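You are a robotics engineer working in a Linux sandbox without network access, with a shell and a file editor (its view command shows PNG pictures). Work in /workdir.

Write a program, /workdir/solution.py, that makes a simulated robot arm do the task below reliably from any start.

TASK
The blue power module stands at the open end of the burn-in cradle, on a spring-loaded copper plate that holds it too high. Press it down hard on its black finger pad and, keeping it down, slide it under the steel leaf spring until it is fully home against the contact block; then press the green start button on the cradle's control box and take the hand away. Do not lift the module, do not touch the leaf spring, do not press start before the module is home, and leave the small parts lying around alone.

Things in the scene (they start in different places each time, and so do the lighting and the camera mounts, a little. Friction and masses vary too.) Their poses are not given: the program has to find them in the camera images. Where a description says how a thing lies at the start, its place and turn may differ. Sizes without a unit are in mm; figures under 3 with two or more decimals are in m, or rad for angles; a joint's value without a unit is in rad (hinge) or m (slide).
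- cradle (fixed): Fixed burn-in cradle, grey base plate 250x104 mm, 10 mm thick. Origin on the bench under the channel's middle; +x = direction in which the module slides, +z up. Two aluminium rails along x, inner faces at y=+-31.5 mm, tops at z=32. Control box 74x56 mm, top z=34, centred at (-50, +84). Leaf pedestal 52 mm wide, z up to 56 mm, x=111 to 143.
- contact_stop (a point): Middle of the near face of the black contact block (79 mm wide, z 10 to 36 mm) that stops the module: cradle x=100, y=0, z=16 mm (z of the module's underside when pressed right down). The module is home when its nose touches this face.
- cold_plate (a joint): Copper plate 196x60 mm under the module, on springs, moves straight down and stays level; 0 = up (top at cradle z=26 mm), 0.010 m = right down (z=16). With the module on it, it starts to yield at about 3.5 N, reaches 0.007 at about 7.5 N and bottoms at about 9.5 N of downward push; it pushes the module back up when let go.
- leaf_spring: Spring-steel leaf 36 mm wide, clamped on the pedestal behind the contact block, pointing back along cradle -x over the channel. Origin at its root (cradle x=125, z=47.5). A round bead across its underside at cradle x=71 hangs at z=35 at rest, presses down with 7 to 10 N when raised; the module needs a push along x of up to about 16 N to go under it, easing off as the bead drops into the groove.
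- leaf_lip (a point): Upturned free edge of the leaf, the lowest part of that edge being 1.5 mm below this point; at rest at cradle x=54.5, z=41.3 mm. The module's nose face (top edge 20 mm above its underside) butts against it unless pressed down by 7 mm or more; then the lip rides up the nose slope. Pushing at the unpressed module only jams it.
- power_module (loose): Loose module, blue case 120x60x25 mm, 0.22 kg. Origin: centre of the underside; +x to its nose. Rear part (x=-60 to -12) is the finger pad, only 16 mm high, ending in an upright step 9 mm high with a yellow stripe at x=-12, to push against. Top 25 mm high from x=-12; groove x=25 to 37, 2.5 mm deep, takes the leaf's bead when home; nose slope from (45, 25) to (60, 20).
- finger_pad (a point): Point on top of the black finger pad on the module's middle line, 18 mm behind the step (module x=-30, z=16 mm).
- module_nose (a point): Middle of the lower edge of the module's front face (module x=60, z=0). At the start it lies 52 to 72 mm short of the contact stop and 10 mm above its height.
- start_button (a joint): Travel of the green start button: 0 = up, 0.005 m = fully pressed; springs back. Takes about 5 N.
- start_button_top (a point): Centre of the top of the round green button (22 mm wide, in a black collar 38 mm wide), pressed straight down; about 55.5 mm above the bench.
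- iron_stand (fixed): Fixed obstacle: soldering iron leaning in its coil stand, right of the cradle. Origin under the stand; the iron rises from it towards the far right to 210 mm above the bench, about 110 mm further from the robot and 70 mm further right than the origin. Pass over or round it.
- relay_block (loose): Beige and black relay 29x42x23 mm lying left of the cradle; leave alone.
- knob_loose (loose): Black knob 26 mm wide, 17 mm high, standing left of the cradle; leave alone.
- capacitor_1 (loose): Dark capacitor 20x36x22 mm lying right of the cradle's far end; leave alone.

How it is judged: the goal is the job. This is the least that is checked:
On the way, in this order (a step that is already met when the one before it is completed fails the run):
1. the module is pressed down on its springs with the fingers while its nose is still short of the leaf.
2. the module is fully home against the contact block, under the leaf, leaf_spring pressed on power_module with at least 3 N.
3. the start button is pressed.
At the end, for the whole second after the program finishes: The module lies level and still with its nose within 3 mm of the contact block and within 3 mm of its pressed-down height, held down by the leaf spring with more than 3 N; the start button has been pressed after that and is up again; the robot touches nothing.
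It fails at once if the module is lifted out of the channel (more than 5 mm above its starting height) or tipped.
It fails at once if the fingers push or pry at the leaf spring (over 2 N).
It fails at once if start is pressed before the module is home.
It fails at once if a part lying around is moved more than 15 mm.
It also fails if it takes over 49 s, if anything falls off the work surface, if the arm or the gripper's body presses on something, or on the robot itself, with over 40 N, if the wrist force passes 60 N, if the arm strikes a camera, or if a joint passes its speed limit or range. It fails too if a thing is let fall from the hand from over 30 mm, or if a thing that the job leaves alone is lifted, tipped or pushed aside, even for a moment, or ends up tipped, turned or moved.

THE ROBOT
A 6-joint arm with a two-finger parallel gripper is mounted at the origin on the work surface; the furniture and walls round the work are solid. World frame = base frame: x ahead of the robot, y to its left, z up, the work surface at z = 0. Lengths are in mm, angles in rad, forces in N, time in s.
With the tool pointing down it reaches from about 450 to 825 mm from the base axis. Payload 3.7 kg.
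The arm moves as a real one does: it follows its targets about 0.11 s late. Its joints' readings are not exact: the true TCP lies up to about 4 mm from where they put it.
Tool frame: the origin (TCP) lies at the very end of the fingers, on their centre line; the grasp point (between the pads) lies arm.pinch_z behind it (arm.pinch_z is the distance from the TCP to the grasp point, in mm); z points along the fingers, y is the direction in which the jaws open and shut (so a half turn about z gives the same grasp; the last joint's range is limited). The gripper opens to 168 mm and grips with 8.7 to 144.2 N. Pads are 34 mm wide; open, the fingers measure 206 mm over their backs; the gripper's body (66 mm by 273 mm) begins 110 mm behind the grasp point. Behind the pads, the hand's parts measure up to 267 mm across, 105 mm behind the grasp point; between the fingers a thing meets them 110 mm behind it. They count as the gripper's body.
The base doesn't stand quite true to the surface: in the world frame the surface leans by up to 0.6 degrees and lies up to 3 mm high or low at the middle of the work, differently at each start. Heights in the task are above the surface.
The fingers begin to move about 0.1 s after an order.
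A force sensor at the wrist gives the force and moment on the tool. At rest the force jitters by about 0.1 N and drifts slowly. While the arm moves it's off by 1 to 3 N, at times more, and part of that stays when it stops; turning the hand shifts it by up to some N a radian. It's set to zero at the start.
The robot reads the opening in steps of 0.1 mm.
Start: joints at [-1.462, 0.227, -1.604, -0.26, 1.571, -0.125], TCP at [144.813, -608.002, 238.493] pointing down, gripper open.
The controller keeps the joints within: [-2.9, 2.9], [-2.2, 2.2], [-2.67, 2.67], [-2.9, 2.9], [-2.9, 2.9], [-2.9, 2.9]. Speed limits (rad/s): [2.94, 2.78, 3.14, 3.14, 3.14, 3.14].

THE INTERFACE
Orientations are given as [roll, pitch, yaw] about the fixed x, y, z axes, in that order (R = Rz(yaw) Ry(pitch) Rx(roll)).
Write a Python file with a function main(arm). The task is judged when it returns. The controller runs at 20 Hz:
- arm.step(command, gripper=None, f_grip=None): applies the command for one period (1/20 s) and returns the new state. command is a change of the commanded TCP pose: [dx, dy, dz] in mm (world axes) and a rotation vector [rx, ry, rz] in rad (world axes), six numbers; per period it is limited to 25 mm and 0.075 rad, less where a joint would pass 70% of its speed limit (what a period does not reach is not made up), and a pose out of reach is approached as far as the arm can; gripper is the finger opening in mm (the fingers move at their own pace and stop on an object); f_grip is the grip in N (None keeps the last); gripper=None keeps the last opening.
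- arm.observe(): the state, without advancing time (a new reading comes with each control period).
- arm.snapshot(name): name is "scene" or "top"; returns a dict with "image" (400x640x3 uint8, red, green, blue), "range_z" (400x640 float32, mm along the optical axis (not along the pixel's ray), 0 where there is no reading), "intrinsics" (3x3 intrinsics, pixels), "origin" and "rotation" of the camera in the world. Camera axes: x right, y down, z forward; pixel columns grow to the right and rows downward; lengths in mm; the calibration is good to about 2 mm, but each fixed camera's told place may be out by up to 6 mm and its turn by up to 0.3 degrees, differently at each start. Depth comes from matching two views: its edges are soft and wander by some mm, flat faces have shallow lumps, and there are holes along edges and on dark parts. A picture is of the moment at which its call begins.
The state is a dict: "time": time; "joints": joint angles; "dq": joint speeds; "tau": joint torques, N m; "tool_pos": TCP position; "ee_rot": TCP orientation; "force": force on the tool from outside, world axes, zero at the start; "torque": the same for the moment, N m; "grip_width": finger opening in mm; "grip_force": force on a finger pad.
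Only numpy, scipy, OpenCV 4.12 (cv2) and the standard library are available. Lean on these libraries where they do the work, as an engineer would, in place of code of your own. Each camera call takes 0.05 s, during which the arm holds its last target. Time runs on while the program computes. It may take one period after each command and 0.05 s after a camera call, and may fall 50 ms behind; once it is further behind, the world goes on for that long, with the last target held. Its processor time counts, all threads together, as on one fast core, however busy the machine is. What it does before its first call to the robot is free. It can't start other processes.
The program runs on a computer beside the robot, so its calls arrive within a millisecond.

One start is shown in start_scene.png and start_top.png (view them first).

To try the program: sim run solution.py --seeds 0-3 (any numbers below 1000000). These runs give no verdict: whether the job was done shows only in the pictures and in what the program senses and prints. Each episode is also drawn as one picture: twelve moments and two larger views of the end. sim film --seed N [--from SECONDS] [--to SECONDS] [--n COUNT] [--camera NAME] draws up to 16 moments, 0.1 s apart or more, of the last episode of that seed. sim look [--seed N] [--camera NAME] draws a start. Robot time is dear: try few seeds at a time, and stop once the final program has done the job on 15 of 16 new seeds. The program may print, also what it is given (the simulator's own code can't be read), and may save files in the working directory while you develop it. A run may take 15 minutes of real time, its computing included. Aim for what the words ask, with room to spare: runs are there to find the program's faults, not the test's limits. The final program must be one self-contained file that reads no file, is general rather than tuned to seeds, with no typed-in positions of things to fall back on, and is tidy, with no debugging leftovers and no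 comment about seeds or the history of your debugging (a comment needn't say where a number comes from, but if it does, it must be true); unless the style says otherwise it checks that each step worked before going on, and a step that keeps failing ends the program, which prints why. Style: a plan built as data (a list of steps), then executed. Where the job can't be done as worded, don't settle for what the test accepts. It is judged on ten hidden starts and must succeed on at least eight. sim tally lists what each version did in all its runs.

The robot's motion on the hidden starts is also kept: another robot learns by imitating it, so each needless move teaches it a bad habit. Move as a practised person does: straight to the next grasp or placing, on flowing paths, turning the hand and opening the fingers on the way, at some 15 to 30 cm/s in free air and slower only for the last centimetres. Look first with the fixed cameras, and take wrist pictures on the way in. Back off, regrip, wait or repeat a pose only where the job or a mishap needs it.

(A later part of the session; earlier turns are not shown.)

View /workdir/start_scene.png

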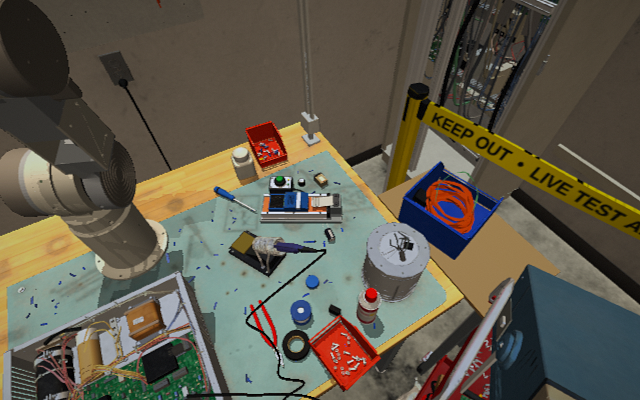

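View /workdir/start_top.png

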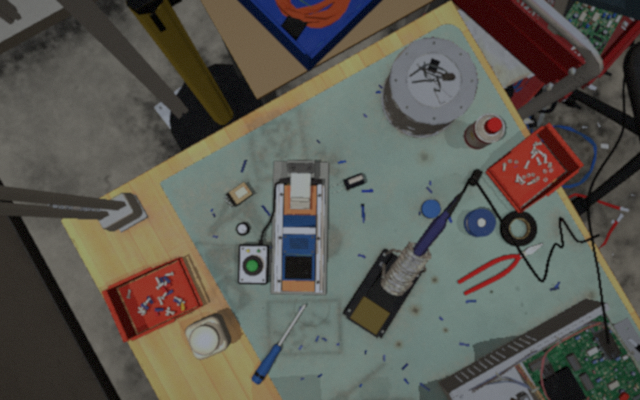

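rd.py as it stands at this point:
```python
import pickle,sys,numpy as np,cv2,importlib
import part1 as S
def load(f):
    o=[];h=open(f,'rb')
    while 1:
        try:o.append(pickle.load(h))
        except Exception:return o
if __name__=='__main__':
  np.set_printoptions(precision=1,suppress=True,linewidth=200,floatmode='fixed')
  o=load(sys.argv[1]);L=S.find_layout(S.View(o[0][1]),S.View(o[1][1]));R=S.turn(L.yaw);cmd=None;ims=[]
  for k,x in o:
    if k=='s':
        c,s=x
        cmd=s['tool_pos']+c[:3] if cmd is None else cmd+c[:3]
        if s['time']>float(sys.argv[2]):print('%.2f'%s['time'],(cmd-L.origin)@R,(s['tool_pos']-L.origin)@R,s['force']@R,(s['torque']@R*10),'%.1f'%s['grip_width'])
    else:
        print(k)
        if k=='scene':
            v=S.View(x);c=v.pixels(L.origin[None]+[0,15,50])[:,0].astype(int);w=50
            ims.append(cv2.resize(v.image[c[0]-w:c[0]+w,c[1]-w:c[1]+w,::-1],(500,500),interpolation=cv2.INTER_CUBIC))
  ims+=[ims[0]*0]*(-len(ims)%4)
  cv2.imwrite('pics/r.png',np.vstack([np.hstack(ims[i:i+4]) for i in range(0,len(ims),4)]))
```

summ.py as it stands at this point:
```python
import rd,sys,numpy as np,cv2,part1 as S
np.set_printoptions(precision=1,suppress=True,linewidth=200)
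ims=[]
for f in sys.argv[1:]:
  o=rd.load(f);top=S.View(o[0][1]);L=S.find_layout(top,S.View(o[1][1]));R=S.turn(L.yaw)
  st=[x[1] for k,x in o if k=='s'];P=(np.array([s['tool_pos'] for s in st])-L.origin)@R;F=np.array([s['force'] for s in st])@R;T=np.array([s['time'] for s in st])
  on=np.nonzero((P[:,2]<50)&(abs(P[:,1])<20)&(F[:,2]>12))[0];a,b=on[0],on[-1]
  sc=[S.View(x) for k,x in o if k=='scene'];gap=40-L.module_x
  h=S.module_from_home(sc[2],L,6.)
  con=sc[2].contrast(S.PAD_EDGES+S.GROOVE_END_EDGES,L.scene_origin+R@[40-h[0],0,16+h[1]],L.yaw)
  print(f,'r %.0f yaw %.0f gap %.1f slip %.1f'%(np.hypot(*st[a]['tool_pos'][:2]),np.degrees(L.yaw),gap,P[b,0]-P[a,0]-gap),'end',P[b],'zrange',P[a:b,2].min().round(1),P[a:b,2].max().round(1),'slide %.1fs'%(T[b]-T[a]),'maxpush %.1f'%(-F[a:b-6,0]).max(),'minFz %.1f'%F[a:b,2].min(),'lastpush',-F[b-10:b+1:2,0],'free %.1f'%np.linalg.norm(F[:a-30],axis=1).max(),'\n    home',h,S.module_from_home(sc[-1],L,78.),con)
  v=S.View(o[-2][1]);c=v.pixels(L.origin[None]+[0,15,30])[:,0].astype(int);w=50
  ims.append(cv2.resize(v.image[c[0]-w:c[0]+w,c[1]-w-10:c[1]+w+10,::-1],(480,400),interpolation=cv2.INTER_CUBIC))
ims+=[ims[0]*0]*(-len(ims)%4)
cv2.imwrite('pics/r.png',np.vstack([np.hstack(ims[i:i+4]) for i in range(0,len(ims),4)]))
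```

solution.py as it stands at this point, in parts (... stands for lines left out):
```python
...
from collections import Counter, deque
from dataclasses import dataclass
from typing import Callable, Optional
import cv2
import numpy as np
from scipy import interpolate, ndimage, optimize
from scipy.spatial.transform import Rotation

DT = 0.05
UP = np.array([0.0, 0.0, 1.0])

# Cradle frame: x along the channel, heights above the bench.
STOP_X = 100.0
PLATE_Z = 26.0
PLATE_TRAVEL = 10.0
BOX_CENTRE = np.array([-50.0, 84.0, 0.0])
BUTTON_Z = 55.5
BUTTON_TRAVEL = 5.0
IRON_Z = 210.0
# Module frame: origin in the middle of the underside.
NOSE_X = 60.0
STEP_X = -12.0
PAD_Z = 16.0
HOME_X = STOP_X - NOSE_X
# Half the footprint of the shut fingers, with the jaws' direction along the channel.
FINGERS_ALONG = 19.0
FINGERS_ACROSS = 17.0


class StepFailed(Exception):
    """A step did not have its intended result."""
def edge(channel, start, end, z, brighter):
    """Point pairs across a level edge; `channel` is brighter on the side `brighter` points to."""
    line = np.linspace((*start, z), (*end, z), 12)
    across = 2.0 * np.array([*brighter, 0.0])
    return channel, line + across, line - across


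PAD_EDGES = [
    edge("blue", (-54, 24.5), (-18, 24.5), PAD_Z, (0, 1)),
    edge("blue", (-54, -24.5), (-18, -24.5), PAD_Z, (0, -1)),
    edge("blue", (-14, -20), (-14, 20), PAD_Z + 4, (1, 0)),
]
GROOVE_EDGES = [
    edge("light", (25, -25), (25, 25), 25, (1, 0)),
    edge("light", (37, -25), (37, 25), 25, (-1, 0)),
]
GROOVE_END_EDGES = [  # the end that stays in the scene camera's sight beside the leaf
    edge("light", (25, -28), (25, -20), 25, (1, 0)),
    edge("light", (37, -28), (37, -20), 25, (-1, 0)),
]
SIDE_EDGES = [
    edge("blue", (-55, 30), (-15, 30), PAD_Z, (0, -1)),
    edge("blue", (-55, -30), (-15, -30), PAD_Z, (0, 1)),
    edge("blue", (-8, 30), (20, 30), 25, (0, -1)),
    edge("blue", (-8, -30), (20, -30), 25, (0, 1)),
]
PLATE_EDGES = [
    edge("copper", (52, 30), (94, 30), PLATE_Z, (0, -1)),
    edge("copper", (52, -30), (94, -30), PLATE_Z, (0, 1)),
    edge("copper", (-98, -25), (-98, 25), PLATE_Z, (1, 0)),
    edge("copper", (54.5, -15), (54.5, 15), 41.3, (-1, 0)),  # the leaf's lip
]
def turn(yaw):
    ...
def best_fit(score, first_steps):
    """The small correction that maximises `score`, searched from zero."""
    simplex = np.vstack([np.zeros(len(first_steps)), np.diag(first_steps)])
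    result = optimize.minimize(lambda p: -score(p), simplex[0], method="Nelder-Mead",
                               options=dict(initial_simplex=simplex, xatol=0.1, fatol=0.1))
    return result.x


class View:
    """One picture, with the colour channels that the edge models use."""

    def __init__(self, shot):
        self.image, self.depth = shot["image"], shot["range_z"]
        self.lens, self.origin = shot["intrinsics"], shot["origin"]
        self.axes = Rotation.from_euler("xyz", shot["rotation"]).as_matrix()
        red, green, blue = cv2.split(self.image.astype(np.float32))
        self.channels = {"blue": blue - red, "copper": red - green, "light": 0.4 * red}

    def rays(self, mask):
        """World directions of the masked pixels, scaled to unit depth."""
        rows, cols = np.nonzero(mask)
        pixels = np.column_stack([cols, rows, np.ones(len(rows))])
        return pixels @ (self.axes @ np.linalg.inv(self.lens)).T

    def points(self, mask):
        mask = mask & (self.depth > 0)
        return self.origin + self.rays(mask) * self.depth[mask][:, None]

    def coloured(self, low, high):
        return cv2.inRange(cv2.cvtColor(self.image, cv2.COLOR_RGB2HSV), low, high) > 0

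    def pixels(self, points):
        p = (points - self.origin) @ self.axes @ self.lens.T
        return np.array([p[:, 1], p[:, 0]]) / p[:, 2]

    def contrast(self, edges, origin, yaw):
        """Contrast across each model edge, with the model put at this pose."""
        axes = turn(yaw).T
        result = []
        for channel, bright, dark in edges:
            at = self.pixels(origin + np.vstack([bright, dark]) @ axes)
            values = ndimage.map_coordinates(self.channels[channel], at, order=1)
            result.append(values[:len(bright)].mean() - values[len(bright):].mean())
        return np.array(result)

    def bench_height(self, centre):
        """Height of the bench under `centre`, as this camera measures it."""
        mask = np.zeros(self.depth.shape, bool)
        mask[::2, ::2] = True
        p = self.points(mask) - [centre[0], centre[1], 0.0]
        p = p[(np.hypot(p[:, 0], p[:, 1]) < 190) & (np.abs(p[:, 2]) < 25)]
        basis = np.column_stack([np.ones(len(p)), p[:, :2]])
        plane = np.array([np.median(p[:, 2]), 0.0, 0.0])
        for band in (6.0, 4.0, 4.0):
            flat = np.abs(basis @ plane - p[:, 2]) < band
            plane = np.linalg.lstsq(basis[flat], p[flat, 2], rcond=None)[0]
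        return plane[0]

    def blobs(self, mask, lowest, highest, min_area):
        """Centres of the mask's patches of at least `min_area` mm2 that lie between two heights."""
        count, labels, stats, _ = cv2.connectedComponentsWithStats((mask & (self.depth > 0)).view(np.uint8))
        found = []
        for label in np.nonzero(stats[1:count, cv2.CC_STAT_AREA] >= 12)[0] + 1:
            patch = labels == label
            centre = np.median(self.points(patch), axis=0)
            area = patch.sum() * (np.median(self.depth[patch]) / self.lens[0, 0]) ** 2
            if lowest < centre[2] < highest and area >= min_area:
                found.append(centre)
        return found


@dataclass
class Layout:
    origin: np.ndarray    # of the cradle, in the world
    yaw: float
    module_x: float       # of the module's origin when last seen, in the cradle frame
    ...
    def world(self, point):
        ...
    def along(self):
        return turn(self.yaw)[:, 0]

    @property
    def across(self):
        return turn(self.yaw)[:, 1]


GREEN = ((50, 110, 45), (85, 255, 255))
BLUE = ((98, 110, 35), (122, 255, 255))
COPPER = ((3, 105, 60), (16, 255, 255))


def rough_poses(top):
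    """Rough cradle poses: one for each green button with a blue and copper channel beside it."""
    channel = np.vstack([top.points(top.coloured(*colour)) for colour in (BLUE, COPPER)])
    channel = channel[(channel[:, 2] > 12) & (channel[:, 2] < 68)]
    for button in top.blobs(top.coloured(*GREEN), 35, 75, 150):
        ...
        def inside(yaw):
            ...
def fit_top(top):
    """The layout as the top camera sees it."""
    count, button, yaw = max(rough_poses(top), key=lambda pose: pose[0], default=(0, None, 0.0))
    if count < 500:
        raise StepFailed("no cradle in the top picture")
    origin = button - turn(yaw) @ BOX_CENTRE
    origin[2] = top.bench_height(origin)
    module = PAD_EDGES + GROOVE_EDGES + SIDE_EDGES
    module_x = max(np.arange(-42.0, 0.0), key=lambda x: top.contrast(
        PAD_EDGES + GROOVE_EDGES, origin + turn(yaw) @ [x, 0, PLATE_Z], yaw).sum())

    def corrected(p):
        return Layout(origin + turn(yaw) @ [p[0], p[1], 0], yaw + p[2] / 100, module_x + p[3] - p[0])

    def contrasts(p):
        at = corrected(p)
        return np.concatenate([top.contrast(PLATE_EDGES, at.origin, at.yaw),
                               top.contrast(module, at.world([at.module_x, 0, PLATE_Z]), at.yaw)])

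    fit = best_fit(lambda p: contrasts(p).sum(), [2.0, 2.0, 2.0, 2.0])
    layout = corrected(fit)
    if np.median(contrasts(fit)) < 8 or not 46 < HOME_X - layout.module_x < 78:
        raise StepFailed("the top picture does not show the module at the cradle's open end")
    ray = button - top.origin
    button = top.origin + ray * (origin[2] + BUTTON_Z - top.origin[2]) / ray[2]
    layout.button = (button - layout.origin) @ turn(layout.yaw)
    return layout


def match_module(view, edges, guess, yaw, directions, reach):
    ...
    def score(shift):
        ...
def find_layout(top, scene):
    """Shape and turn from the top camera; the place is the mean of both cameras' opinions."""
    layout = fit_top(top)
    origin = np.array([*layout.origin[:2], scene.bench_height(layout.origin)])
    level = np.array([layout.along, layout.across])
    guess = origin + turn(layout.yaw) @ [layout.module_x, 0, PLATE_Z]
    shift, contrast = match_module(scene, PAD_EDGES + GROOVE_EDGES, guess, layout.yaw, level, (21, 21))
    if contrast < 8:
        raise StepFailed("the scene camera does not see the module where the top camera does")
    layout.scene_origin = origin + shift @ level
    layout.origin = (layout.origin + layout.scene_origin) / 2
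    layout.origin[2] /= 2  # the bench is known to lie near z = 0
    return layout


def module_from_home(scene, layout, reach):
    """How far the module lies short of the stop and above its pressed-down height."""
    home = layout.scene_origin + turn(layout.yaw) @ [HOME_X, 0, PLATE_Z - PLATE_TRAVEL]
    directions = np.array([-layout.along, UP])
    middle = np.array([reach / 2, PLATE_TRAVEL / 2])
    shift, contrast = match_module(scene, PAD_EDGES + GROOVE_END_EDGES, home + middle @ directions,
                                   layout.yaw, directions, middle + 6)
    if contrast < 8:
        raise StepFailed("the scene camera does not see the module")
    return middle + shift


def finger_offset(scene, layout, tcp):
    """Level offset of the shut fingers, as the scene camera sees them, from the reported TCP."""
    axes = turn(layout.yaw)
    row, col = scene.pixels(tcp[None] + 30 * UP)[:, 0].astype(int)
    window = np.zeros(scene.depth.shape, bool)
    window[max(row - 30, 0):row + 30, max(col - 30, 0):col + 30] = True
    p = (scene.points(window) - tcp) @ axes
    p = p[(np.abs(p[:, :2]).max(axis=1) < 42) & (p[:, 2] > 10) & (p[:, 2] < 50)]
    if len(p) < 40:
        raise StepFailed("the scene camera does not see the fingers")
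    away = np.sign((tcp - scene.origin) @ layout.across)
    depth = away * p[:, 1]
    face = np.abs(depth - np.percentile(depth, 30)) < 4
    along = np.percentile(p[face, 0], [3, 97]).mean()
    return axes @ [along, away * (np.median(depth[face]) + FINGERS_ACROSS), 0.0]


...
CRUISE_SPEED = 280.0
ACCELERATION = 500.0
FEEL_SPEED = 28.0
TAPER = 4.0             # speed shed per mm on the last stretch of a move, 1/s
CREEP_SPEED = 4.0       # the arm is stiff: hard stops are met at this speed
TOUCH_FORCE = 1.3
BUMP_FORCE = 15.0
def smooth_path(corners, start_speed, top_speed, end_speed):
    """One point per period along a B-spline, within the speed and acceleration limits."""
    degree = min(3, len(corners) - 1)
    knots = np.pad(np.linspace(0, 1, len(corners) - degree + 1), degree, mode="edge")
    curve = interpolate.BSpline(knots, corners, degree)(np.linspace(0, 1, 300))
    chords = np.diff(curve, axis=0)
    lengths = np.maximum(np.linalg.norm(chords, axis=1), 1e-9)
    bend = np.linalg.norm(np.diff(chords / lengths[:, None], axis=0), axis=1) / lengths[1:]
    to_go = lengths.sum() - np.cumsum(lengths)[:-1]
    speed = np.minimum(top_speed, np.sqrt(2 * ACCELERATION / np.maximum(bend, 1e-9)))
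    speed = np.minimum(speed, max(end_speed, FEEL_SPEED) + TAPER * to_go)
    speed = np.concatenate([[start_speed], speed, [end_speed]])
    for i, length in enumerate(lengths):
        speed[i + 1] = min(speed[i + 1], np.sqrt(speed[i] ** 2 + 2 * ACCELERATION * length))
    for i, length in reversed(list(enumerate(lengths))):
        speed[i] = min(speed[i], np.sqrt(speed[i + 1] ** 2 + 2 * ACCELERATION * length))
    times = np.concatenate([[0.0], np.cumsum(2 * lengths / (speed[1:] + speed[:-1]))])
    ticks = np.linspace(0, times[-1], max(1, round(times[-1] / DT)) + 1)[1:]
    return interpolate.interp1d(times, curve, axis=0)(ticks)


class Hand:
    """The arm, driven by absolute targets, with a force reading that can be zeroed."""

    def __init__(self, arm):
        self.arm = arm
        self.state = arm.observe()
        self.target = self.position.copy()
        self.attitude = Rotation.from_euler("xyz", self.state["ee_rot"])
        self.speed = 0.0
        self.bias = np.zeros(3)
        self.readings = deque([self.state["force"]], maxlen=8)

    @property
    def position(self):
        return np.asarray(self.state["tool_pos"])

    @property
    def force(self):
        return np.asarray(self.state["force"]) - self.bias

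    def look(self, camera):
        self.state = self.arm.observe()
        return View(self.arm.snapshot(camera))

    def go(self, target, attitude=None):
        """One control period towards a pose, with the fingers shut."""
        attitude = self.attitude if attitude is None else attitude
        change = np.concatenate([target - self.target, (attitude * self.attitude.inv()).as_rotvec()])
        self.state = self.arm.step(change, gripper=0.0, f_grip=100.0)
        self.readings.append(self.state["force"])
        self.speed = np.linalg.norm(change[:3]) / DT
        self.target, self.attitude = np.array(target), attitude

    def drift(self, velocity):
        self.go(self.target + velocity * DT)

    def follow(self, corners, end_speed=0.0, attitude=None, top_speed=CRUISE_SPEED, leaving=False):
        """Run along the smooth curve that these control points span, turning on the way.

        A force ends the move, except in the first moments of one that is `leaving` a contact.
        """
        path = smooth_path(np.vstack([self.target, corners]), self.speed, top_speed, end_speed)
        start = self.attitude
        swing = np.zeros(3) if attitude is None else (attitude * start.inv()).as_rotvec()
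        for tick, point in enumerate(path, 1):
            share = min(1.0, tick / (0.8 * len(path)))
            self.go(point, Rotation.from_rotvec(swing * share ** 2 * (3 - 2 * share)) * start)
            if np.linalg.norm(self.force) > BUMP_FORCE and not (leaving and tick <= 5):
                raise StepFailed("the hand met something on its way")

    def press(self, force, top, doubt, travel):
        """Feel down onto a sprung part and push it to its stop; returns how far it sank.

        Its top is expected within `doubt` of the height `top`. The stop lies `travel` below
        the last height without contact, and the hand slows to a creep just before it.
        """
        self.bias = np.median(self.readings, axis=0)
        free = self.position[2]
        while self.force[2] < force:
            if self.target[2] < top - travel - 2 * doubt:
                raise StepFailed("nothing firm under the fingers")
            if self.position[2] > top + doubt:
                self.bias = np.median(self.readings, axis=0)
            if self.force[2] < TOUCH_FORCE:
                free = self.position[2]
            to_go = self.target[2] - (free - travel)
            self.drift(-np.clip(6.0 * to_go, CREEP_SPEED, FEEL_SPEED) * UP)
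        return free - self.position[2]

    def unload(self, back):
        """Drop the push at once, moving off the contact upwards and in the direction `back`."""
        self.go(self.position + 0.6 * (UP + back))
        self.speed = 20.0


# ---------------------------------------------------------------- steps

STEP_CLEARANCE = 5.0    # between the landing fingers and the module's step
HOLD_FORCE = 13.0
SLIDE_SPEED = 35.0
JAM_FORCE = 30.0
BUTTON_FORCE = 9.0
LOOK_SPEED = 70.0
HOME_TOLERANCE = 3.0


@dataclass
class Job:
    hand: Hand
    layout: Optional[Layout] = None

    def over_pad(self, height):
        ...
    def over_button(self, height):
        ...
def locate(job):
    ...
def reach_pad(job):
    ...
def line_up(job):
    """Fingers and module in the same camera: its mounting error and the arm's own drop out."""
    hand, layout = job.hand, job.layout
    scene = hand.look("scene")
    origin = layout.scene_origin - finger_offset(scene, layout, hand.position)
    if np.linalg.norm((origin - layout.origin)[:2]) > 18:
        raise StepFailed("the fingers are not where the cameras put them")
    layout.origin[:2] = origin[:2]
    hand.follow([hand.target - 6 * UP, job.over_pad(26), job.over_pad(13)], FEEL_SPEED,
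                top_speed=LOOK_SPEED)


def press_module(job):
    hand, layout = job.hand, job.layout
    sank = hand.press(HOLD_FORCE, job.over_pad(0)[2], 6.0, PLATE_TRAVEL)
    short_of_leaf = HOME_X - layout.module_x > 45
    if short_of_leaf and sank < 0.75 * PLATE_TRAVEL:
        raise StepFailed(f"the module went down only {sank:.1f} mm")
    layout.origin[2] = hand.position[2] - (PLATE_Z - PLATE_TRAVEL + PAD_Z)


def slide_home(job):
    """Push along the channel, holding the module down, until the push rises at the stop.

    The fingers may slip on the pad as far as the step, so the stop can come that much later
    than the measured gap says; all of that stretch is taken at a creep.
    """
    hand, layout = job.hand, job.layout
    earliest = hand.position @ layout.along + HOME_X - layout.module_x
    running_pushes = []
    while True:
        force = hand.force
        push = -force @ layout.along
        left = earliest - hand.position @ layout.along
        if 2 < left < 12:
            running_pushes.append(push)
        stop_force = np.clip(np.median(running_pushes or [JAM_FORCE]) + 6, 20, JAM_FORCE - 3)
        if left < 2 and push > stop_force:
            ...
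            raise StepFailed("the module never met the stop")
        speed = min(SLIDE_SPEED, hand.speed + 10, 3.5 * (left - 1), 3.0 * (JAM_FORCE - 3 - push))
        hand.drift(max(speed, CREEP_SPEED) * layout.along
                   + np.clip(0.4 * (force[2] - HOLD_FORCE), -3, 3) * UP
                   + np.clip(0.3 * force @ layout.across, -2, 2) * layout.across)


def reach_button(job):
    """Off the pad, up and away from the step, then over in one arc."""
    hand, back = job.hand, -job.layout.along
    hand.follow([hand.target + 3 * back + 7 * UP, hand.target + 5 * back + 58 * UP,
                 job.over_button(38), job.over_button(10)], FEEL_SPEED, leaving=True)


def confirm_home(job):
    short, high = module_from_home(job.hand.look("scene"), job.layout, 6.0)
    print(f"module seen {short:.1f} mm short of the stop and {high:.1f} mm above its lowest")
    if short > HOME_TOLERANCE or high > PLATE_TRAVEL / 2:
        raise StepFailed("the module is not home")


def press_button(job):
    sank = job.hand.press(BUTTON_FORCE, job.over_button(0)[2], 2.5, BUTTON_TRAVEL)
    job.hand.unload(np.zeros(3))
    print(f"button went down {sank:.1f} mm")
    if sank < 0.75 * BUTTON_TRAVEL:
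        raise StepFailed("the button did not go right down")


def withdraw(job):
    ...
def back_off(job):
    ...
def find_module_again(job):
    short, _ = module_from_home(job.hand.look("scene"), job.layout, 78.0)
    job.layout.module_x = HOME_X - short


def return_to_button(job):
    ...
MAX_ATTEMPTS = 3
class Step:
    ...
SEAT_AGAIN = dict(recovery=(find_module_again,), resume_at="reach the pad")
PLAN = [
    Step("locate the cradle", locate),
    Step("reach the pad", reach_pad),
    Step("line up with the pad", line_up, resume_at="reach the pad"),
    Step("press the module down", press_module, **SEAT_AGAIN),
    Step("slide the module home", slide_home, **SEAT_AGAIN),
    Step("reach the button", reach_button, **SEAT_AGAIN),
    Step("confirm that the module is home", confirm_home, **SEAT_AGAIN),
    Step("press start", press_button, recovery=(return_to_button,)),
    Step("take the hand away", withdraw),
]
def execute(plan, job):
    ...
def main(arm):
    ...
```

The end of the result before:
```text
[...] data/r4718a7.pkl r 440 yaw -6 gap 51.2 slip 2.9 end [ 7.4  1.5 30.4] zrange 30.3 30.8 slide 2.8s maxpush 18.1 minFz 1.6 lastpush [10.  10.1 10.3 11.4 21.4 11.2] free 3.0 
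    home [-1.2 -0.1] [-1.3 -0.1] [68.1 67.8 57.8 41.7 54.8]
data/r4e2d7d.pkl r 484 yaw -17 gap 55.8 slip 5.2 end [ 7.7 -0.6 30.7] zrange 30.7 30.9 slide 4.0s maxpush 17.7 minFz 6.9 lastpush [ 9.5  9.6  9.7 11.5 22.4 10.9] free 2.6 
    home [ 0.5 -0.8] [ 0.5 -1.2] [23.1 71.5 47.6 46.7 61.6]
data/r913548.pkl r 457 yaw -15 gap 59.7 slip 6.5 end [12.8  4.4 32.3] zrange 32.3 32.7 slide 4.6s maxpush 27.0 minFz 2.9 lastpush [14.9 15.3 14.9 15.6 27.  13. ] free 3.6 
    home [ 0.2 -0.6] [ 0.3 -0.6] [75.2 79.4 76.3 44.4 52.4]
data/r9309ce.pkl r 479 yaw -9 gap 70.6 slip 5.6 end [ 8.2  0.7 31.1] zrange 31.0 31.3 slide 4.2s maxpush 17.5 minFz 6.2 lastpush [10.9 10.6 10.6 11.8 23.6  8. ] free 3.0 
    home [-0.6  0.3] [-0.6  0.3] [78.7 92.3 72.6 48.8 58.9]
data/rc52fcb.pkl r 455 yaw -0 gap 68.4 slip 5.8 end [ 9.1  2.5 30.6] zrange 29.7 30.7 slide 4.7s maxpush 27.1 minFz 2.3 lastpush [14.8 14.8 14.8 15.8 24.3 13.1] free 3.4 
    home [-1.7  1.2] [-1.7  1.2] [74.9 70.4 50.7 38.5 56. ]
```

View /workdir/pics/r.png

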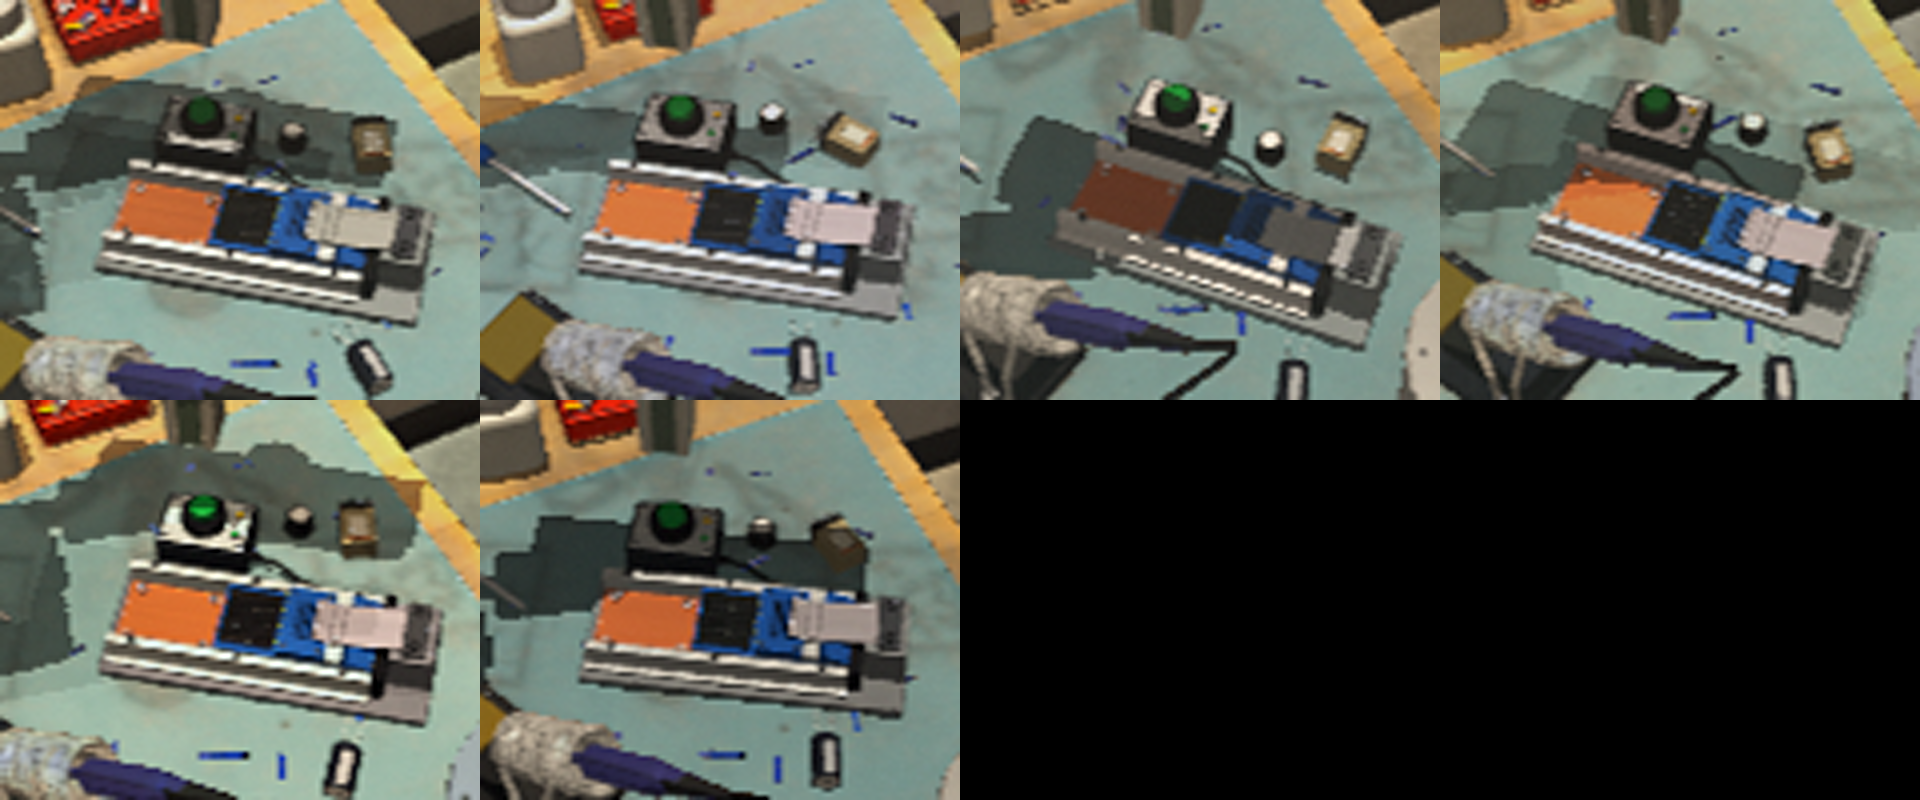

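```bash
cd /workdir; python3 rd.py data/r913548.pkl 6.7 | sed -n 3,85p | cut -c1-70; echo; python3 rd.py data/rc52fcb.pkl 6.9 | sed -n 3,85p | cut -c1-70
```

```text
scene
6.75 [-36.2   4.0  32.3] [-39.8   4.3  32.7] [-7.2  0.5 14.6] [-0.4 21
6.80 [-34.4   4.0  32.4] [-38.1   4.3  32.7] [-7.0  0.8 13.3] [-0.2 20
6.85 [-32.7   4.0  32.4] [-36.3   4.3  32.7] [-6.4  0.6 12.6] [-0.3 19
6.90 [-30.9   4.0  32.4] [-34.6   4.2  32.7] [-5.8  0.7 12.2] [-0.2 18
6.95 [-29.2   4.0  32.3] [-32.9   4.2  32.7] [-5.9  0.7 12.6] [-0.3 18
7.00 [-27.4   4.0  32.3] [-31.1   4.2  32.6] [-6.0  0.2 12.4] [-0.5 19
7.05 [-25.7   4.0  32.3] [-29.4   4.2  32.6] [-6.4  0.5 12.9] [-0.4 19
7.10 [-23.9   4.0  32.3] [-27.7   4.3  32.6] [-12.1  -0.4  17.9] [-1.8
7.15 [-22.2   4.0  32.4] [-26.2   4.5  32.5] [-17.4  -1.7  27.2] [-5.7
7.20 [-20.7   4.0  32.6] [-24.5   4.6  32.5] [-13.5  -0.1  20.9] [-1.9
7.25 [-19.0   3.9  32.7] [-22.9   4.6  32.6] [-8.1  0.7 13.0] [ 0.0 24
7.30 [-17.2   4.0  32.7] [-21.3   4.5  32.6] [-4.9  0.8  9.1] [ 0.4 16
7.35 [-15.5   4.0  32.6] [-20.0   4.6  32.5] [-22.6  -1.4  29.2] [-5.5
7.40 [-14.8   3.9  32.8] [-18.5   4.7  32.5] [-19.5  -0.4  23.9] [-3.0
7.45 [-13.7   3.9  32.9] [-17.2   4.8  32.5] [-26.4  -2.1  33.2] [-7.0
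7.50 [-13.5   3.9  33.1] [-16.3   4.9  32.4] [-27.0  -1.6  32.8] [-6.4
7.55 [-13.3   3.8  33.2] [-15.7   5.0  32.5] [-25.0  -0.7  29.0] [-4.1
7.60 [-13.0   3.8  33.4] [-15.4   5.0  32.5] [-23.7  -0.0  25.7] [-2.3
7.65 [-12.6   3.8  33.5] [-15.3   5.0  32.5] [-23.6   0.3  24.3] [-1.4
7.70 [-12.1   3.8  33.7] [-15.2   5.0  32.5] [-21.1   1.0  18.8] [ 0.9
7.75 [-11.2   3.8  33.8] [-15.0   4.9  32.5] [-20.0   1.4  15.3] [ 2.2
7.80 [-10.2   3.8  33.8] [-14.6   4.9  32.6] [-19.6   1.4  13.6] [ 2.0
7.85 [-9.1  3.9 33.9] [-13.9   4.9  32.6] [-19.6   1.0  13.1] [ 1.1 53
7.90 [-8.0  3.9 33.9] [-13.0   4.8  32.5] [-19.9   1.1  13.5] [ 0.3 54
7.95 [-6.9  3.9 33.9] [-12.0   4.8  32.5] [-21.1   1.1  14.8] [-0.1 56
8.00 [-6.1  3.9 33.9] [-10.9   4.8  32.5] [-21.7   0.8  16.2] [-0.4 58
8.05 [-5.3  3.9 34.0] [-9.8  4.8 32.5] [-21.5   0.4  16.8] [-0.5 59.6 
8.10 [-4.5  3.9 34.0] [-8.9  4.9 32.5] [-21.7   0.2  16.4] [-0.3 59.3 
8.15 [-3.7  3.9 34.1] [-8.2  4.8 32.5] [-21.3   0.3  15.4] [ 0.2 58.0 
8.20 [-2.9  3.9 34.1] [-7.5  4.8 32.5] [-20.7   0.7  13.7] [ 0.8 56.6 
8.25 [-1.9  3.9 34.2] [-6.7  4.8 32.5] [-20.4   1.0  13.0] [ 0.9 55.6 
8.30 [-1.0  3.9 34.2] [-6.0  4.8 32.5] [-20.6   1.0  12.5] [ 0.7 55.6 
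8.35 [-0.0  3.9 34.1] [-5.1  4.8 32.5] [-21.0   0.7  12.4] [ 0.3 56.2 
8.40 [ 0.8  3.9 34.1] [-4.2  4.8 32.5] [-21.5   0.5  13.0] [-0.1 57.3 
8.45 [ 1.6  3.9 34.1] [-3.2  4.8 32.5] [-19.8   0.5  11.9] [ 0.1 52.4 
8.50 [ 2.7  3.9 34.1] [-2.2  4.8 32.5] [-15.8   0.3   6.3] [ 0.2 42.5 
8.55 [ 4.0  3.9 34.0] [-1.2  4.7 32.5] [-13.4   0.7   5.0] [ 1.0 35.2 
8.60 [ 5.1  3.9 33.8] [-0.0  4.7 32.5] [-12.1   0.5   2.9] [ 1.5 32.1 
8.65 [ 6.1  3.9 33.7] [ 1.3  4.6 32.5] [-12.9   0.3   6.3] [ 0.3 35.7 
8.70 [ 6.8  3.9 33.5] [ 2.5  4.6 32.5] [-14.2   0.2   9.6] [-0.7 39.4 
8.75 [ 7.3  3.9 33.5] [ 3.7  4.7 32.4] [-15.4   0.0  12.5] [-1.6 43.1 
8.80 [ 7.5  3.9 33.5] [ 4.5  4.7 32.4] [-15.8  -0.0  14.8] [-2.0 45.3 
8.85 [ 7.7  3.9 33.5] [ 5.1  4.7 32.4] [-16.4  -0.2  15.1] [-2.0 46.0 
8.90 [ 7.9  3.9 33.5] [ 5.4  4.7 32.4] [-15.8   0.1  14.3] [-1.5 45.0 
8.95 [ 8.1  3.9 33.6] [ 5.6  4.7 32.4] [-15.2   0.3  12.7] [-0.4 42.8 
9.00 [ 8.3  3.9 33.5] [ 5.7  4.7 32.4] [-14.3   0.5  10.6] [ 0.5 40.3 
9.05 [ 8.5  3.9 33.5] [ 5.9  4.7 32.4] [-14.2   0.7   9.8] [ 0.7 38.5 
9.10 [ 8.7  3.9 33.4] [ 6.1  4.7 32.4] [-13.3   0.5   9.7] [ 0.2 37.3 
9.15 [ 8.9  3.9 33.4] [ 6.4  4.7 32.4] [-12.8   0.6   9.7] [-0.1 35.8 
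9.20 [ 9.1  3.9 33.3] [ 6.6  4.7 32.4] [-12.7   0.7  10.5] [ 0.2 35.4 
9.25 [ 9.3  3.9 33.2] [ 6.9  4.7 32.4] [-11.7   0.6  10.4] [ 0.5 33.2 
9.30 [ 9.5  3.9 33.2] [ 7.2  4.7 32.4] [-10.6   0.8   9.6] [ 0.9 30.2 
9.35 [ 9.7  3.9 33.1] [ 7.5  4.7 32.4] [-9.6  0.9  9.0] [ 1.6 26.8  0.
9.40 [ 9.9  3.9 33.0] [ 7.8  4.6 32.4] [-8.2  1.2  8.1] [ 2.0 23.6  0.
9.45 [10.1  3.9 32.9] [ 8.2  4.6 32.4] [-7.0  1.2  8.2] [ 2.3 20.6  0.
9.50 [10.3  3.9 32.8] [ 8.5  4.6 32.4] [-5.9  1.2  8.2] [ 2.4 17.8  0.
9.55 [10.5  4.0 32.8] [ 8.8  4.5 32.4] [-4.5  1.5  8.3] [ 2.8 14.2  0.
9.60 [10.7  4.0 32.7] [ 9.2  4.5 32.4] [-3.1  1.5  6.7] [2.9 9.9 0.4] 
9.65 [10.9  4.0 32.5] [ 9.6  4.4 32.5] [-0.1  1.5  5.0] [3.5 1.7 0.4] 
9.70 [11.1  4.0 32.4] [ 9.9  4.3 32.4] [-6.6  0.9 11.5] [ 1.5 19.8  0.
9.75 [11.3  4.0 32.3] [10.1  4.4 32.3] [-15.3  -1.4  24.3] [-5.6 44.7 
9.80 [11.5  4.0 32.5] [10.2  4.4 32.3] [-19.4  -3.0  28.9] [-9.4 56.6 
9.85 [11.7  3.9 32.6] [10.3  4.4 32.3] [-19.0  -3.0  25.2] [-9.1 55.3 
9.90 [11.9  3.9 32.8] [10.4  4.4 32.3] [-18.0  -2.0  21.5] [-6.2 51.8 
9.95 [12.1  3.8 32.9] [10.5  4.4 32.4] [-17.6  -1.1  20.5] [-3.6 51.1 
10.00 [12.3  3.8 33.1] [10.5  4.4 32.4] [-16.9  -0.5  18.5] [-2.1 48.2
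10.05 [12.5  3.8 33.2] [10.6  4.4 32.4] [-16.1   0.1  16.1] [-0.7 45.1
10.10 [12.7  3.8 33.3] [10.7  4.4 32.4] [-14.6   0.9  13.2] [ 1.0 41.0
10.15 [12.9  3.8 33.3] [10.8  4.4 32.4] [-14.1   1.0  11.3] [ 1.9 38.6
10.20 [13.1  3.8 33.2] [10.9  4.4 32.4] [-13.8   1.3  10.9] [ 2.0 37.7
10.25 [13.3  3.8 33.2] [11.1  4.4 32.4] [-14.1   0.8  11.6] [ 0.8 38.7
10.30 [13.5  3.8 33.2] [11.3  4.4 32.4] [-14.7   0.3  12.8] [-0.4 40.2
10.35 [13.7  3.8 33.1] [11.5  4.4 32.4] [-14.9   0.1  13.5] [-1.2 41.3
10.40 [13.9  3.8 33.2] [11.8  4.4 32.4] [-15.2   0.3  14.2] [-1.2 41.8
10.45 [14.1  3.8 33.2] [12.0  4.4 32.4] [-15.3  -0.0  14.0] [-0.8 41.8
10.50 [14.3  3.8 33.2] [12.2  4.4 32.4] [-15.1  -0.0  13.6] [-0.4 41.3
10.55 [14.5  3.8 33.2] [12.4  4.4 32.4] [-14.9   0.4  13.4] [ 0.0 40.8
10.60 [14.7  3.8 33.2] [12.5  4.4 32.4] [-14.7   0.5  12.9] [ 0.5 40.7
10.65 [14.9  3.8 33.2] [12.7  4.4 32.4] [-15.6   0.3  13.5] [ 0.3 42.5
10.70 [15.1  3.8 33.2] [12.8  4.4 32.3] [-20.6  -0.5  19.0] [-2.7 56.7
10.75 [15.3  3.8 33.3] [12.9  4.4 32.3] [-27.0  -2.4  26.9] [-8.1 74.4
10.80 [12.3  4.4 32.9] [12.9  4.4 32.3] [-28.3  -3.0  29.1] [-9.2 78.6

scene
6.92 [-51.6   2.6  29.5] [-54.9   2.7  30.0] [-7.2 -0.1 15.4] [ 1.6 18
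6.97 [-49.8   2.6  29.6] [-53.2   2.7  30.0] [-7.4  0.3 15.4] [ 1.6 18
7.02 [-48.1   2.7  29.6] [-51.4   2.7  30.0] [-7.0 -0.3 15.2] [ 1.7 17
7.07 [-46.3   2.6  29.7] [-49.7   2.7  30.0] [-7.0 -0.3 14.8] [ 1.5 17
7.12 [-44.6   2.6  29.7] [-48.0   2.7  30.1] [-6.6  0.3 13.5] [ 2.1 17
7.17 [-42.8   2.6  29.7] [-46.3   2.7  30.1] [-6.7 -0.0 13.1] [ 2.1 16
7.22 [-41.1   2.7  29.7] [-44.5   2.7  30.1] [-6.4  0.0 12.7] [ 2.1 16
7.27 [-39.3   2.7  29.7] [-42.8   2.7  30.1] [-6.6  0.1 13.0] [ 2.1 16
7.32 [-37.6   2.7  29.7] [-41.0   2.7  30.2] [-7.0  0.1 13.3] [ 2.1 16
7.37 [-35.8   2.7  29.8] [-39.3   2.7  30.2] [-6.7  0.2 13.7] [ 2.1 16
7.42 [-34.1   2.7  29.8] [-37.5   2.7  30.2] [-6.9  0.3 13.6] [ 2.1 17
7.47 [-32.3   2.7  29.8] [-35.8   2.7  30.2] [-6.8  0.3 13.9] [ 2.1 17
7.52 [-30.6   2.7  29.8] [-34.0   2.7  30.2] [-6.4  0.2 13.3] [ 2.1 16
7.57 [-28.8   2.7  29.8] [-32.2   2.7  30.2] [-6.6 -0.0 13.4] [ 1.9 16
7.62 [-27.1   2.7  29.9] [-30.5   2.7  30.3] [-6.7  0.1 13.5] [ 2.0 16
7.67 [-25.3   2.7  29.9] [-28.8   2.7  30.3] [-9.0 -0.1 15.4] [ 1.9 22
7.72 [-23.6   2.7  29.9] [-27.1   2.7  30.2] [-10.5  -0.4  17.9] [ 1.7
7.77 [-21.8   2.7  30.0] [-25.4   2.7  30.3] [-10.0  -0.3  17.0] [ 1.5
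7.82 [-20.1   2.7  30.1] [-23.9   2.8  30.2] [-25.0  -1.0  35.0] [ 0.6
7.87 [-19.7   2.7  30.3] [-22.3   2.8  30.2] [-20.0  -0.9  27.7] [ 0.8
7.92 [-18.9   2.6  30.4] [-21.0   2.8  30.3] [-19.1  -0.4  26.4] [ 1.5
7.97 [-17.7   2.6  30.6] [-20.3   2.8  30.2] [-27.1  -0.5  34.4] [ 0.8
8.02 [-17.5   2.6  30.7] [-19.7   2.8  30.2] [-25.9  -0.7  30.8] [ 0.5
8.07 [-17.3   2.6  30.9] [-19.1   2.8  30.3] [-23.9  -0.3  27.3] [ 1.2
8.12 [-16.8   2.6  31.0] [-18.8   2.8  30.3] [-23.7  -0.4  26.3] [ 1.7
8.17 [-16.2   2.6  31.2] [-18.6   2.8  30.3] [-23.0  -0.1  23.7] [ 1.9
8.22 [-15.6   2.6  31.3] [-18.4   2.8  30.3] [-22.0   0.0  20.9] [ 2.1
8.27 [-14.8   2.6  31.5] [-18.0   2.8  30.4] [-20.9   0.1  18.7] [ 2.2
8.32 [-13.9   2.6  31.6] [-17.5   2.8  30.4] [-21.1  -0.3  17.9] [ 2.0
8.37 [-13.0   2.6  31.7] [-16.9   2.8  30.4] [-20.8  -0.4  16.7] [ 1.5
8.42 [-12.0   2.6  31.8] [-16.1   2.7  30.4] [-20.8  -0.4  15.9] [ 1.4
8.47 [-11.0   2.6  31.8] [-15.3   2.7  30.4] [-21.0  -0.3  16.2] [ 1.3
8.52 [-10.1   2.6  31.9] [-14.4   2.7  30.4] [-21.0  -0.2  16.1] [ 1.1
8.57 [-9.2  2.6 32.0] [-13.5   2.7  30.4] [-21.3  -0.2  15.9] [ 1.1 57
8.62 [-8.3  2.6 32.0] [-12.6   2.7  30.4] [-21.7  -0.0  15.7] [ 0.9 57
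8.67 [-7.5  2.6 32.1] [-11.8   2.7  30.5] [-21.5  -0.2  15.7] [ 0.9 57
8.72 [-6.6  2.6 32.2] [-10.9   2.7  30.5] [-21.8  -0.1  15.1] [ 1.1 57
8.77 [-5.8  2.6 32.2] [-10.1   2.7  30.5] [-21.8   0.0  14.9] [ 1.0 57
8.82 [-5.0  2.6 32.3] [-9.4  2.7 30.5] [-21.4  -0.2  14.2] [ 0.9 57.3 
8.87 [-4.1  2.6 32.3] [-8.6  2.7 30.5] [-22.0  -0.3  14.1] [ 1.0 58.0 
8.92 [-3.3  2.6 32.3] [-7.8  2.7 30.5] [-21.6  -0.3  13.9] [ 0.9 57.7 
8.97 [-2.5  2.6 32.3] [-7.0  2.7 30.5] [-19.1  -0.2  11.6] [ 1.2 51.8 
9.02 [-1.3  2.6 32.3] [-6.1  2.6 30.6] [-14.3  -0.1   5.3] [ 1.1 38.9 
9.07 [ 0.2  2.6 32.2] [-5.1  2.6 30.6] [-12.9   0.4   4.9] [ 1.3 34.9 
9.12 [ 1.5  2.6 32.0] [-3.8  2.6 30.6] [-11.3  -0.4   2.3] [ 0.7 31.3 
9.17 [ 2.5  2.6 31.9] [-2.4  2.6 30.6] [-13.0  -0.1   6.5] [ 1.1 35.4 
9.22 [ 3.3  2.6 31.8] [-0.9  2.6 30.6] [-14.6  -0.0   9.7] [ 1.0 38.5 
9.27 [ 3.9  2.6 31.7] [ 0.4  2.6 30.6] [-15.8  -0.2  12.6] [ 0.8 41.3 
9.32 [ 4.2  2.6 31.7] [ 1.3  2.6 30.5] [-16.2  -0.6  14.1] [ 0.9 42.6 
9.37 [ 4.4  2.6 31.7] [ 2.0  2.6 30.5] [-15.8  -0.2  13.8] [ 0.9 41.0 
9.42 [ 4.6  2.6 31.8] [ 2.4  2.6 30.6] [-14.0  -0.1  11.2] [ 1.3 36.2 
9.47 [ 4.8  2.6 31.7] [ 2.7  2.6 30.6] [-12.4   0.0   9.0] [ 1.8 32.4 
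9.52 [ 5.0  2.6 31.7] [ 2.8  2.6 30.6] [-11.0   0.1   7.0] [ 1.9 28.9 
9.57 [ 5.2  2.6 31.5] [ 3.1  2.6 30.6] [-10.1  -0.1   6.6] [ 1.8 26.7 
9.62 [ 5.4  2.6 31.4] [ 3.3  2.6 30.6] [-9.9 -0.1  7.3] [ 1.5 26.0  0.
9.67 [ 5.6  2.6 31.3] [ 3.6  2.6 30.6] [-9.6 -0.2  9.1] [ 1.3 25.1  0.
9.72 [ 5.8  2.6 31.2] [ 4.0  2.6 30.6] [-8.8 -0.2  9.7] [ 1.3 23.0  0.
9.77 [ 6.0  2.6 31.2] [ 4.3  2.6 30.6] [-7.4 -0.1  9.5] [ 1.4 19.4  0.
9.82 [ 6.2  2.6 31.1] [ 4.6  2.6 30.6] [-5.6 -0.0  8.1] [ 1.5 14.9  0.
9.87 [ 6.4  2.6 31.0] [ 4.9  2.6 30.6] [-4.1  0.1  6.7] [1.5 9.7 0.0] 
9.92 [ 6.6  2.6 30.9] [ 5.3  2.5 30.6] [-3.4  0.0  6.6] [1.5 7.9 0.1] 
9.97 [ 6.8  2.6 30.8] [ 5.6  2.5 30.6] [-0.6 -0.4  4.4] [ 0.8  0.9 -0.
10.02 [ 7.0  2.6 30.6] [ 6.0  2.5 30.7] [-1.7  0.2  4.5] [1.0 4.2 0.2]
10.07 [ 7.2  2.6 30.5] [ 6.2  2.5 30.5] [-11.1  -0.4  16.9] [-0.1 28.9
10.12 [ 7.4  2.6 30.6] [ 6.3  2.5 30.5] [-19.0  -1.4  26.6] [-1.9 49.4
10.17 [ 7.6  2.6 30.7] [ 6.5  2.5 30.5] [-20.3  -1.4  26.7] [-2.0 53.6
10.22 [ 7.8  2.5 30.9] [ 6.6  2.5 30.5] [-18.2  -1.2  20.7] [-1.4 47.7
10.27 [ 8.0  2.5 31.0] [ 6.7  2.6 30.5] [-17.8  -1.3  20.2] [-1.2 46.6
10.32 [ 8.2  2.5 31.2] [ 6.8  2.6 30.5] [-17.0  -1.2  17.9] [-1.3 44.7
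10.37 [ 8.4  2.5 31.3] [ 6.9  2.6 30.5] [-16.4  -1.0  15.9] [-1.3 42.4
10.42 [ 8.6  2.5 31.3] [ 6.9  2.6 30.6] [-15.6  -0.6  14.0] [ 0.7 40.5
10.47 [ 8.8  2.5 31.4] [ 7.0  2.6 30.6] [-15.1   0.2  12.9] [ 2.0 39.4
10.52 [ 9.0  2.5 31.4] [ 7.2  2.5 30.6] [-14.9   0.0  12.7] [ 2.1 38.6
10.57 [ 9.2  2.5 31.4] [ 7.3  2.5 30.6] [-14.7   0.2  12.6] [ 1.7 38.6
10.62 [ 9.4  2.5 31.4] [ 7.5  2.5 30.6] [-15.0  -0.3  12.7] [ 1.5 38.8
10.67 [ 9.6  2.5 31.4] [ 7.7  2.5 30.6] [-14.8  -0.3  13.0] [ 1.3 39.1
10.72 [ 9.8  2.5 31.4] [ 7.9  2.5 30.6] [-14.8  -0.3  12.9] [ 1.3 39.2
10.77 [10.0  2.5 31.4] [ 8.2  2.5 30.6] [-14.8  -0.2  13.1] [ 1.3 39.0
10.82 [10.2  2.5 31.4] [ 8.3  2.5 30.6] [-14.7  -0.0  13.2] [ 1.4 39.1
10.87 [10.4  2.5 31.4] [ 8.5  2.5 30.6] [-14.8  -0.1  12.8] [ 1.4 39.0
10.92 [10.6  2.5 31.4] [ 8.7  2.5 30.6] [-15.1  -0.2  13.1] [ 1.4 39.4
10.97 [10.8  2.5 31.4] [ 8.9  2.5 30.6] [-15.8  -0.1  14.0] [ 1.3 41.7
```

```bash
cd /workdir; python3 - <<'E'
s=open('part1.py').read()
a=s.index("def module_from_home");b=s.index("def finger_offset")
s=s[:a]+'''def module_from_home(scene, layout):
    """How far the module lies short of the stop and above its pressed-down height."""
    home = layout.scene_origin + turn(layout.yaw) @ [HOME_X, 0, PLATE_Z - PLATE_TRAVEL]
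    directions = np.array([-layout.along, UP])
    expected = np.array([HOME_X - layout.module_x, PLATE_TRAVEL / 2])
    shift, contrast = match_module(scene, PAD_EDGES + GROOVE_END_EDGES, home + expected @ directions,
                                   layout.yaw, directions, (12, 9))
    if contrast < MIN_CONTRAST:
        raise StepFailed("the scene camera does not see the module")
    return expected + shift


'''+s[b:]
s=s.replace("contrast < 8","contrast < MIN_CONTRAST").replace("contrasts(fit)) < 8","contrasts(fit)) < MIN_CONTRAST")
col='''GREEN = ((50, 110, 45), (85, 255, 255))
BLUE = ((98, 110, 35), (122, 255, 255))
COPPER = ((3, 105, 60), (16, 255, 255))
'''
s=s.replace(col+"\n\n","")
s=s.replace("vision\n\ndef edge","vision\n\n# HSV ranges.\n"+col+"MIN_CONTRAST = 8.0\n\n\ndef edge")
s=s.replace("of the module's origin when last seen, in","of the module's origin as last known, in")
s=s.replace("HOME_X = STOP_X - NOSE_X\n","HOME_X = STOP_X - NOSE_X\n").replace("STOP_X = 100.0\n","STOP_X = 100.0\nLIP_X = 54.5\n").replace("(54.5, -15), (54.5, 15), 41.3, (-1, 0)),  # the leaf's lip","(LIP_X, -15), (LIP_X, 15), 41.3, (-1, 0)),")
open('part1.py','w').write(s)

s=open('part2.py').read()
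s=s.replace("top - travel - 2 * doubt:","top - travel - doubt - 6:").replace("> top + doubt:","> top + doubt + 2.5:")
s=s.replace("to_go = self.target[2] - (free - travel)","to_go = self.target[2] - (max(free, top - doubt) - travel)")
s=s.replace("job.over_pad(0)[2], 6.0,","job.over_pad(0)[2], job.height_doubt,").replace("job.over_button(0)[2], 2.5,","job.over_button(0)[2], job.height_doubt,")
s=s.replace("    layout: Optional[Layout] = None\n","    layout: Optional[Layout] = None\n    height_doubt: float = 5.0  # until the cradle has been touched\n")
s=s.replace("short_of_leaf = HOME_X - layout.module_x > 45","short_of_leaf = layout.module_x + NOSE_X < LIP_X")
s=s.replace("(PLATE_Z - PLATE_TRAVEL + PAD_Z)\n","(PLATE_Z - PLATE_TRAVEL + PAD_Z)\n    job.height_doubt = 0.0\n")
s=s.replace("SLIDE_SPEED = 35.0\nJAM_FORCE = 30.0\n","SLIDE_SPEED = 40.0\nLEAF_SPEED = 20.0\nPLATE_FRICTION = 0.4\nSEATING_PUSH = 18.0\nJAM_FORCE = 48.0\n")
a=s.index("    hand, layout = job.hand, job.layout\n    earliest");b=s.index("def reach_button")
s=s[:a]+'''    hand, layout = job.hand, job.layout
    earliest = hand.position @ layout.along + HOME_X - layout.module_x
    running_drags = []
    while True:
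        force = hand.force
        push, load = -force @ layout.along, np.linalg.norm(force)
        drag = push - PLATE_FRICTION * force[2]  # the part of the push that pressing does not cause
        left = earliest - hand.position @ layout.along
        layout.module_x = HOME_X - max(left, 0.0)
        if 2 < left < 8:
            running_drags.append(drag)
        if left < 2 and push > SEATING_PUSH and drag > max(running_drags, default=10.0) + 3:
            hand.unload(-layout.along)
            return
        if load > JAM_FORCE:
            raise StepFailed(f"the module jammed {left:.0f} mm short of the stop")
        if left < -STEP_CLEARANCE - 10:
            raise StepFailed("the module never met the stop")
        speed = min(np.interp(left, [1, 7, 36, 44], [0, LEAF_SPEED, LEAF_SPEED, SLIDE_SPEED]),
                    hand.speed + 8, 2.0 * (JAM_FORCE - 4 - load))
        hand.drift(max(speed, CREEP_SPEED) * layout.along
                   + np.clip(0.4 * (force[2] - HOLD_FORCE), -2, 4) * UP
                   + np.clip(0.3 * force @ layout.across, -2, 2) * layout.across)


'''+s[b:]
s=s.replace("job.layout, 6.0)","job.layout)").replace("job.layout, 78.0)","job.layout)")
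s=s.replace("HOME_TOLERANCE = 3.0","HOME_TOLERANCE = 2.5")
open('part2.py','w').write(s)
s=open('summ.py').read()
s=s.replace("  h=S.module_from_home(sc[2],L,6.)","  L.module_x=40;h=S.module_from_home(sc[-2],L)").replace("sc[-1],L,78.)","sc[-1],L)").replace("sc[2].con","sc[-2].con")
s=s.replace("  v=S.View(o[-2][1])","  Q=-F[:,0]-.4*F[:,2];d=P[b,0]-P[:,0];i=np.arange(len(Q));m=(i>a)&(i<b)\n  print('    drag flat %.1f post-groove %.1f stop %.1f  ramp load %.1f'%(Q[m&(d>7)&(d<13)].max(),Q[m&(d>.8)&(d<4)].max(),Q[b-3:b+1].max(),np.linalg.norm(F[m&(d>5)],axis=1).max()))\n  v=S.View(o[-2][1])")
open('summ.py','w').write(s)
E
cat part1.py part2.py > solution.py; mv data/r* old/
python3 - <<'E'
s=open('/workdir/solution.py').read()
s=s.replace("        if load > JAM_FORCE:","        if not N and left < 22:\n            N.append(1); raise StepFailed('injected jam')\n        if len(N)==1 and left < 5:\n            N.append(1); hand.unload(-layout.along); layout.module_x=HOME_X; return\n        if load > JAM_FORCE:").replace("DT = 0.05","DT = 0.05\nN=[]")
open('/workdir/fault.py','w').write(s+open('/workdir/wrap.py').read())
E
sim run fault.py --seeds 5; mv data/r* old/; cat solution.py wrap.py > dev.py; sim run dev.py --seeds 3,4,6; python3 summ.py data/r*
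```

```text
seed 5: ran (25.12 s, 0.07 s of it while the program computed)
  peaks (forces smoothed over 0.04 s; joint_speed as a share of its limit): {'wrist_N': 31.9, 'joint_speed': 0.33}
  printed:
    /workdir/data/rac7426.pkl
    'slide the module home' failed: injected jam
    module seen 7.4 mm short of the stop and 1.5 mm above its lowest
    'confirm that the module is home' failed: the module is not home
    module seen -0.7 mm short of the stop and 1.1 mm above its lowest
    button went down 5.7 mm
    Done: the module is home and start has been pressed.
seed 5 drawn, picture: /workdir/pics/film_14_5.png
1 run
seed 3: ran (16.27 s, 0.07 s of it while the program computed)
  peaks (forces smoothed over 0.04 s; joint_speed as a share of its limit): {'wrist_N': 37.42, 'joint_speed': 0.34}
  printed:
    /workdir/data/r6c899f.pkl
    module seen -1.6 mm short of the stop and 1.0 mm above its lowest
    button went down 5.9 mm
    Done: the module is home and start has been pressed.
seed 4: ran (16.1 s, 0.05 s of it while the program computed)
  peaks (forces smoothed over 0.04 s; joint_speed as a share of its limit): {'wrist_N': 39.43, 'joint_speed': 0.34}
  printed:
    /workdir/data/rc17d59.pkl
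    module seen 0.1 mm short of the stop and 0.0 mm above its lowest
    button went down 5.8 mm
    Done: the module is home and start has been pressed.
seed 6: ran (14.5 s)
  peaks (forces smoothed over 0.04 s; joint_speed as a share of its limit): {'wrist_N': 38.07, 'joint_speed': 0.34}
  printed:
    /workdir/data/r889f76.pkl
    module seen -1.1 mm short of the stop and -0.2 mm above its lowest
    button went down 5.1 mm
    Done: the module is home and start has been pressed.
seed 3 drawn, picture: /workdir/pics/film_17_3.png
seed 4 drawn, picture: /workdir/pics/film_17_4.png
seed 6 drawn, picture: /workdir/pics/film_17_6.png
3 run
data/r6c899f.pkl r 455 yaw -0 gap 68.4 slip 5.8 end [ 9.1  2.4 30.6] zrange 29.7 30.7 slide 4.7s maxpush 23.9 minFz 2.2 lastpush [14.6 14.7 14.9 16.1 26.3 13.1] free 3.4 
    home [-1.6  1. ] [-1.6  0.9] [72.9 69.4 49.4 39.2 56. ]
    drag flat 10.7 post-groove 10.1 stop 17.1  ramp load 35.4
data/r889f76.pkl r 441 yaw -6 gap 51.2 slip 2.5 end [ 7.3  2.3 30.4] zrange 30.3 30.8 slide 3.5s maxpush 16.3 minFz 1.5 lastpush [10.1 10.1  9.9 11.7 24.2 12.3] free 3.4 
    home [-1.1 -0.2] [-1.1 -0.2] [68.1 68.  57.6 42.3 53.8]
    drag flat 6.8 post-groove 5.2 stop 12.6  ramp load 32.8
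data/rc17d59.pkl r 457 yaw -15 gap 59.7 slip 6.7 end [12.8  4.1 32.3] zrange 32.3 32.8 slide 4.8s maxpush 25.0 minFz 2.8 lastpush [14.5 15.5 14.6 15.  25.9 15.8] free 3.3 
    home [0.1 0. ] [0.1 0. ] [71.  79.2 74.1 43.9 51.4]
    drag flat 10.7 post-groove 10.5 stop 17.0  ramp load 44.1
```

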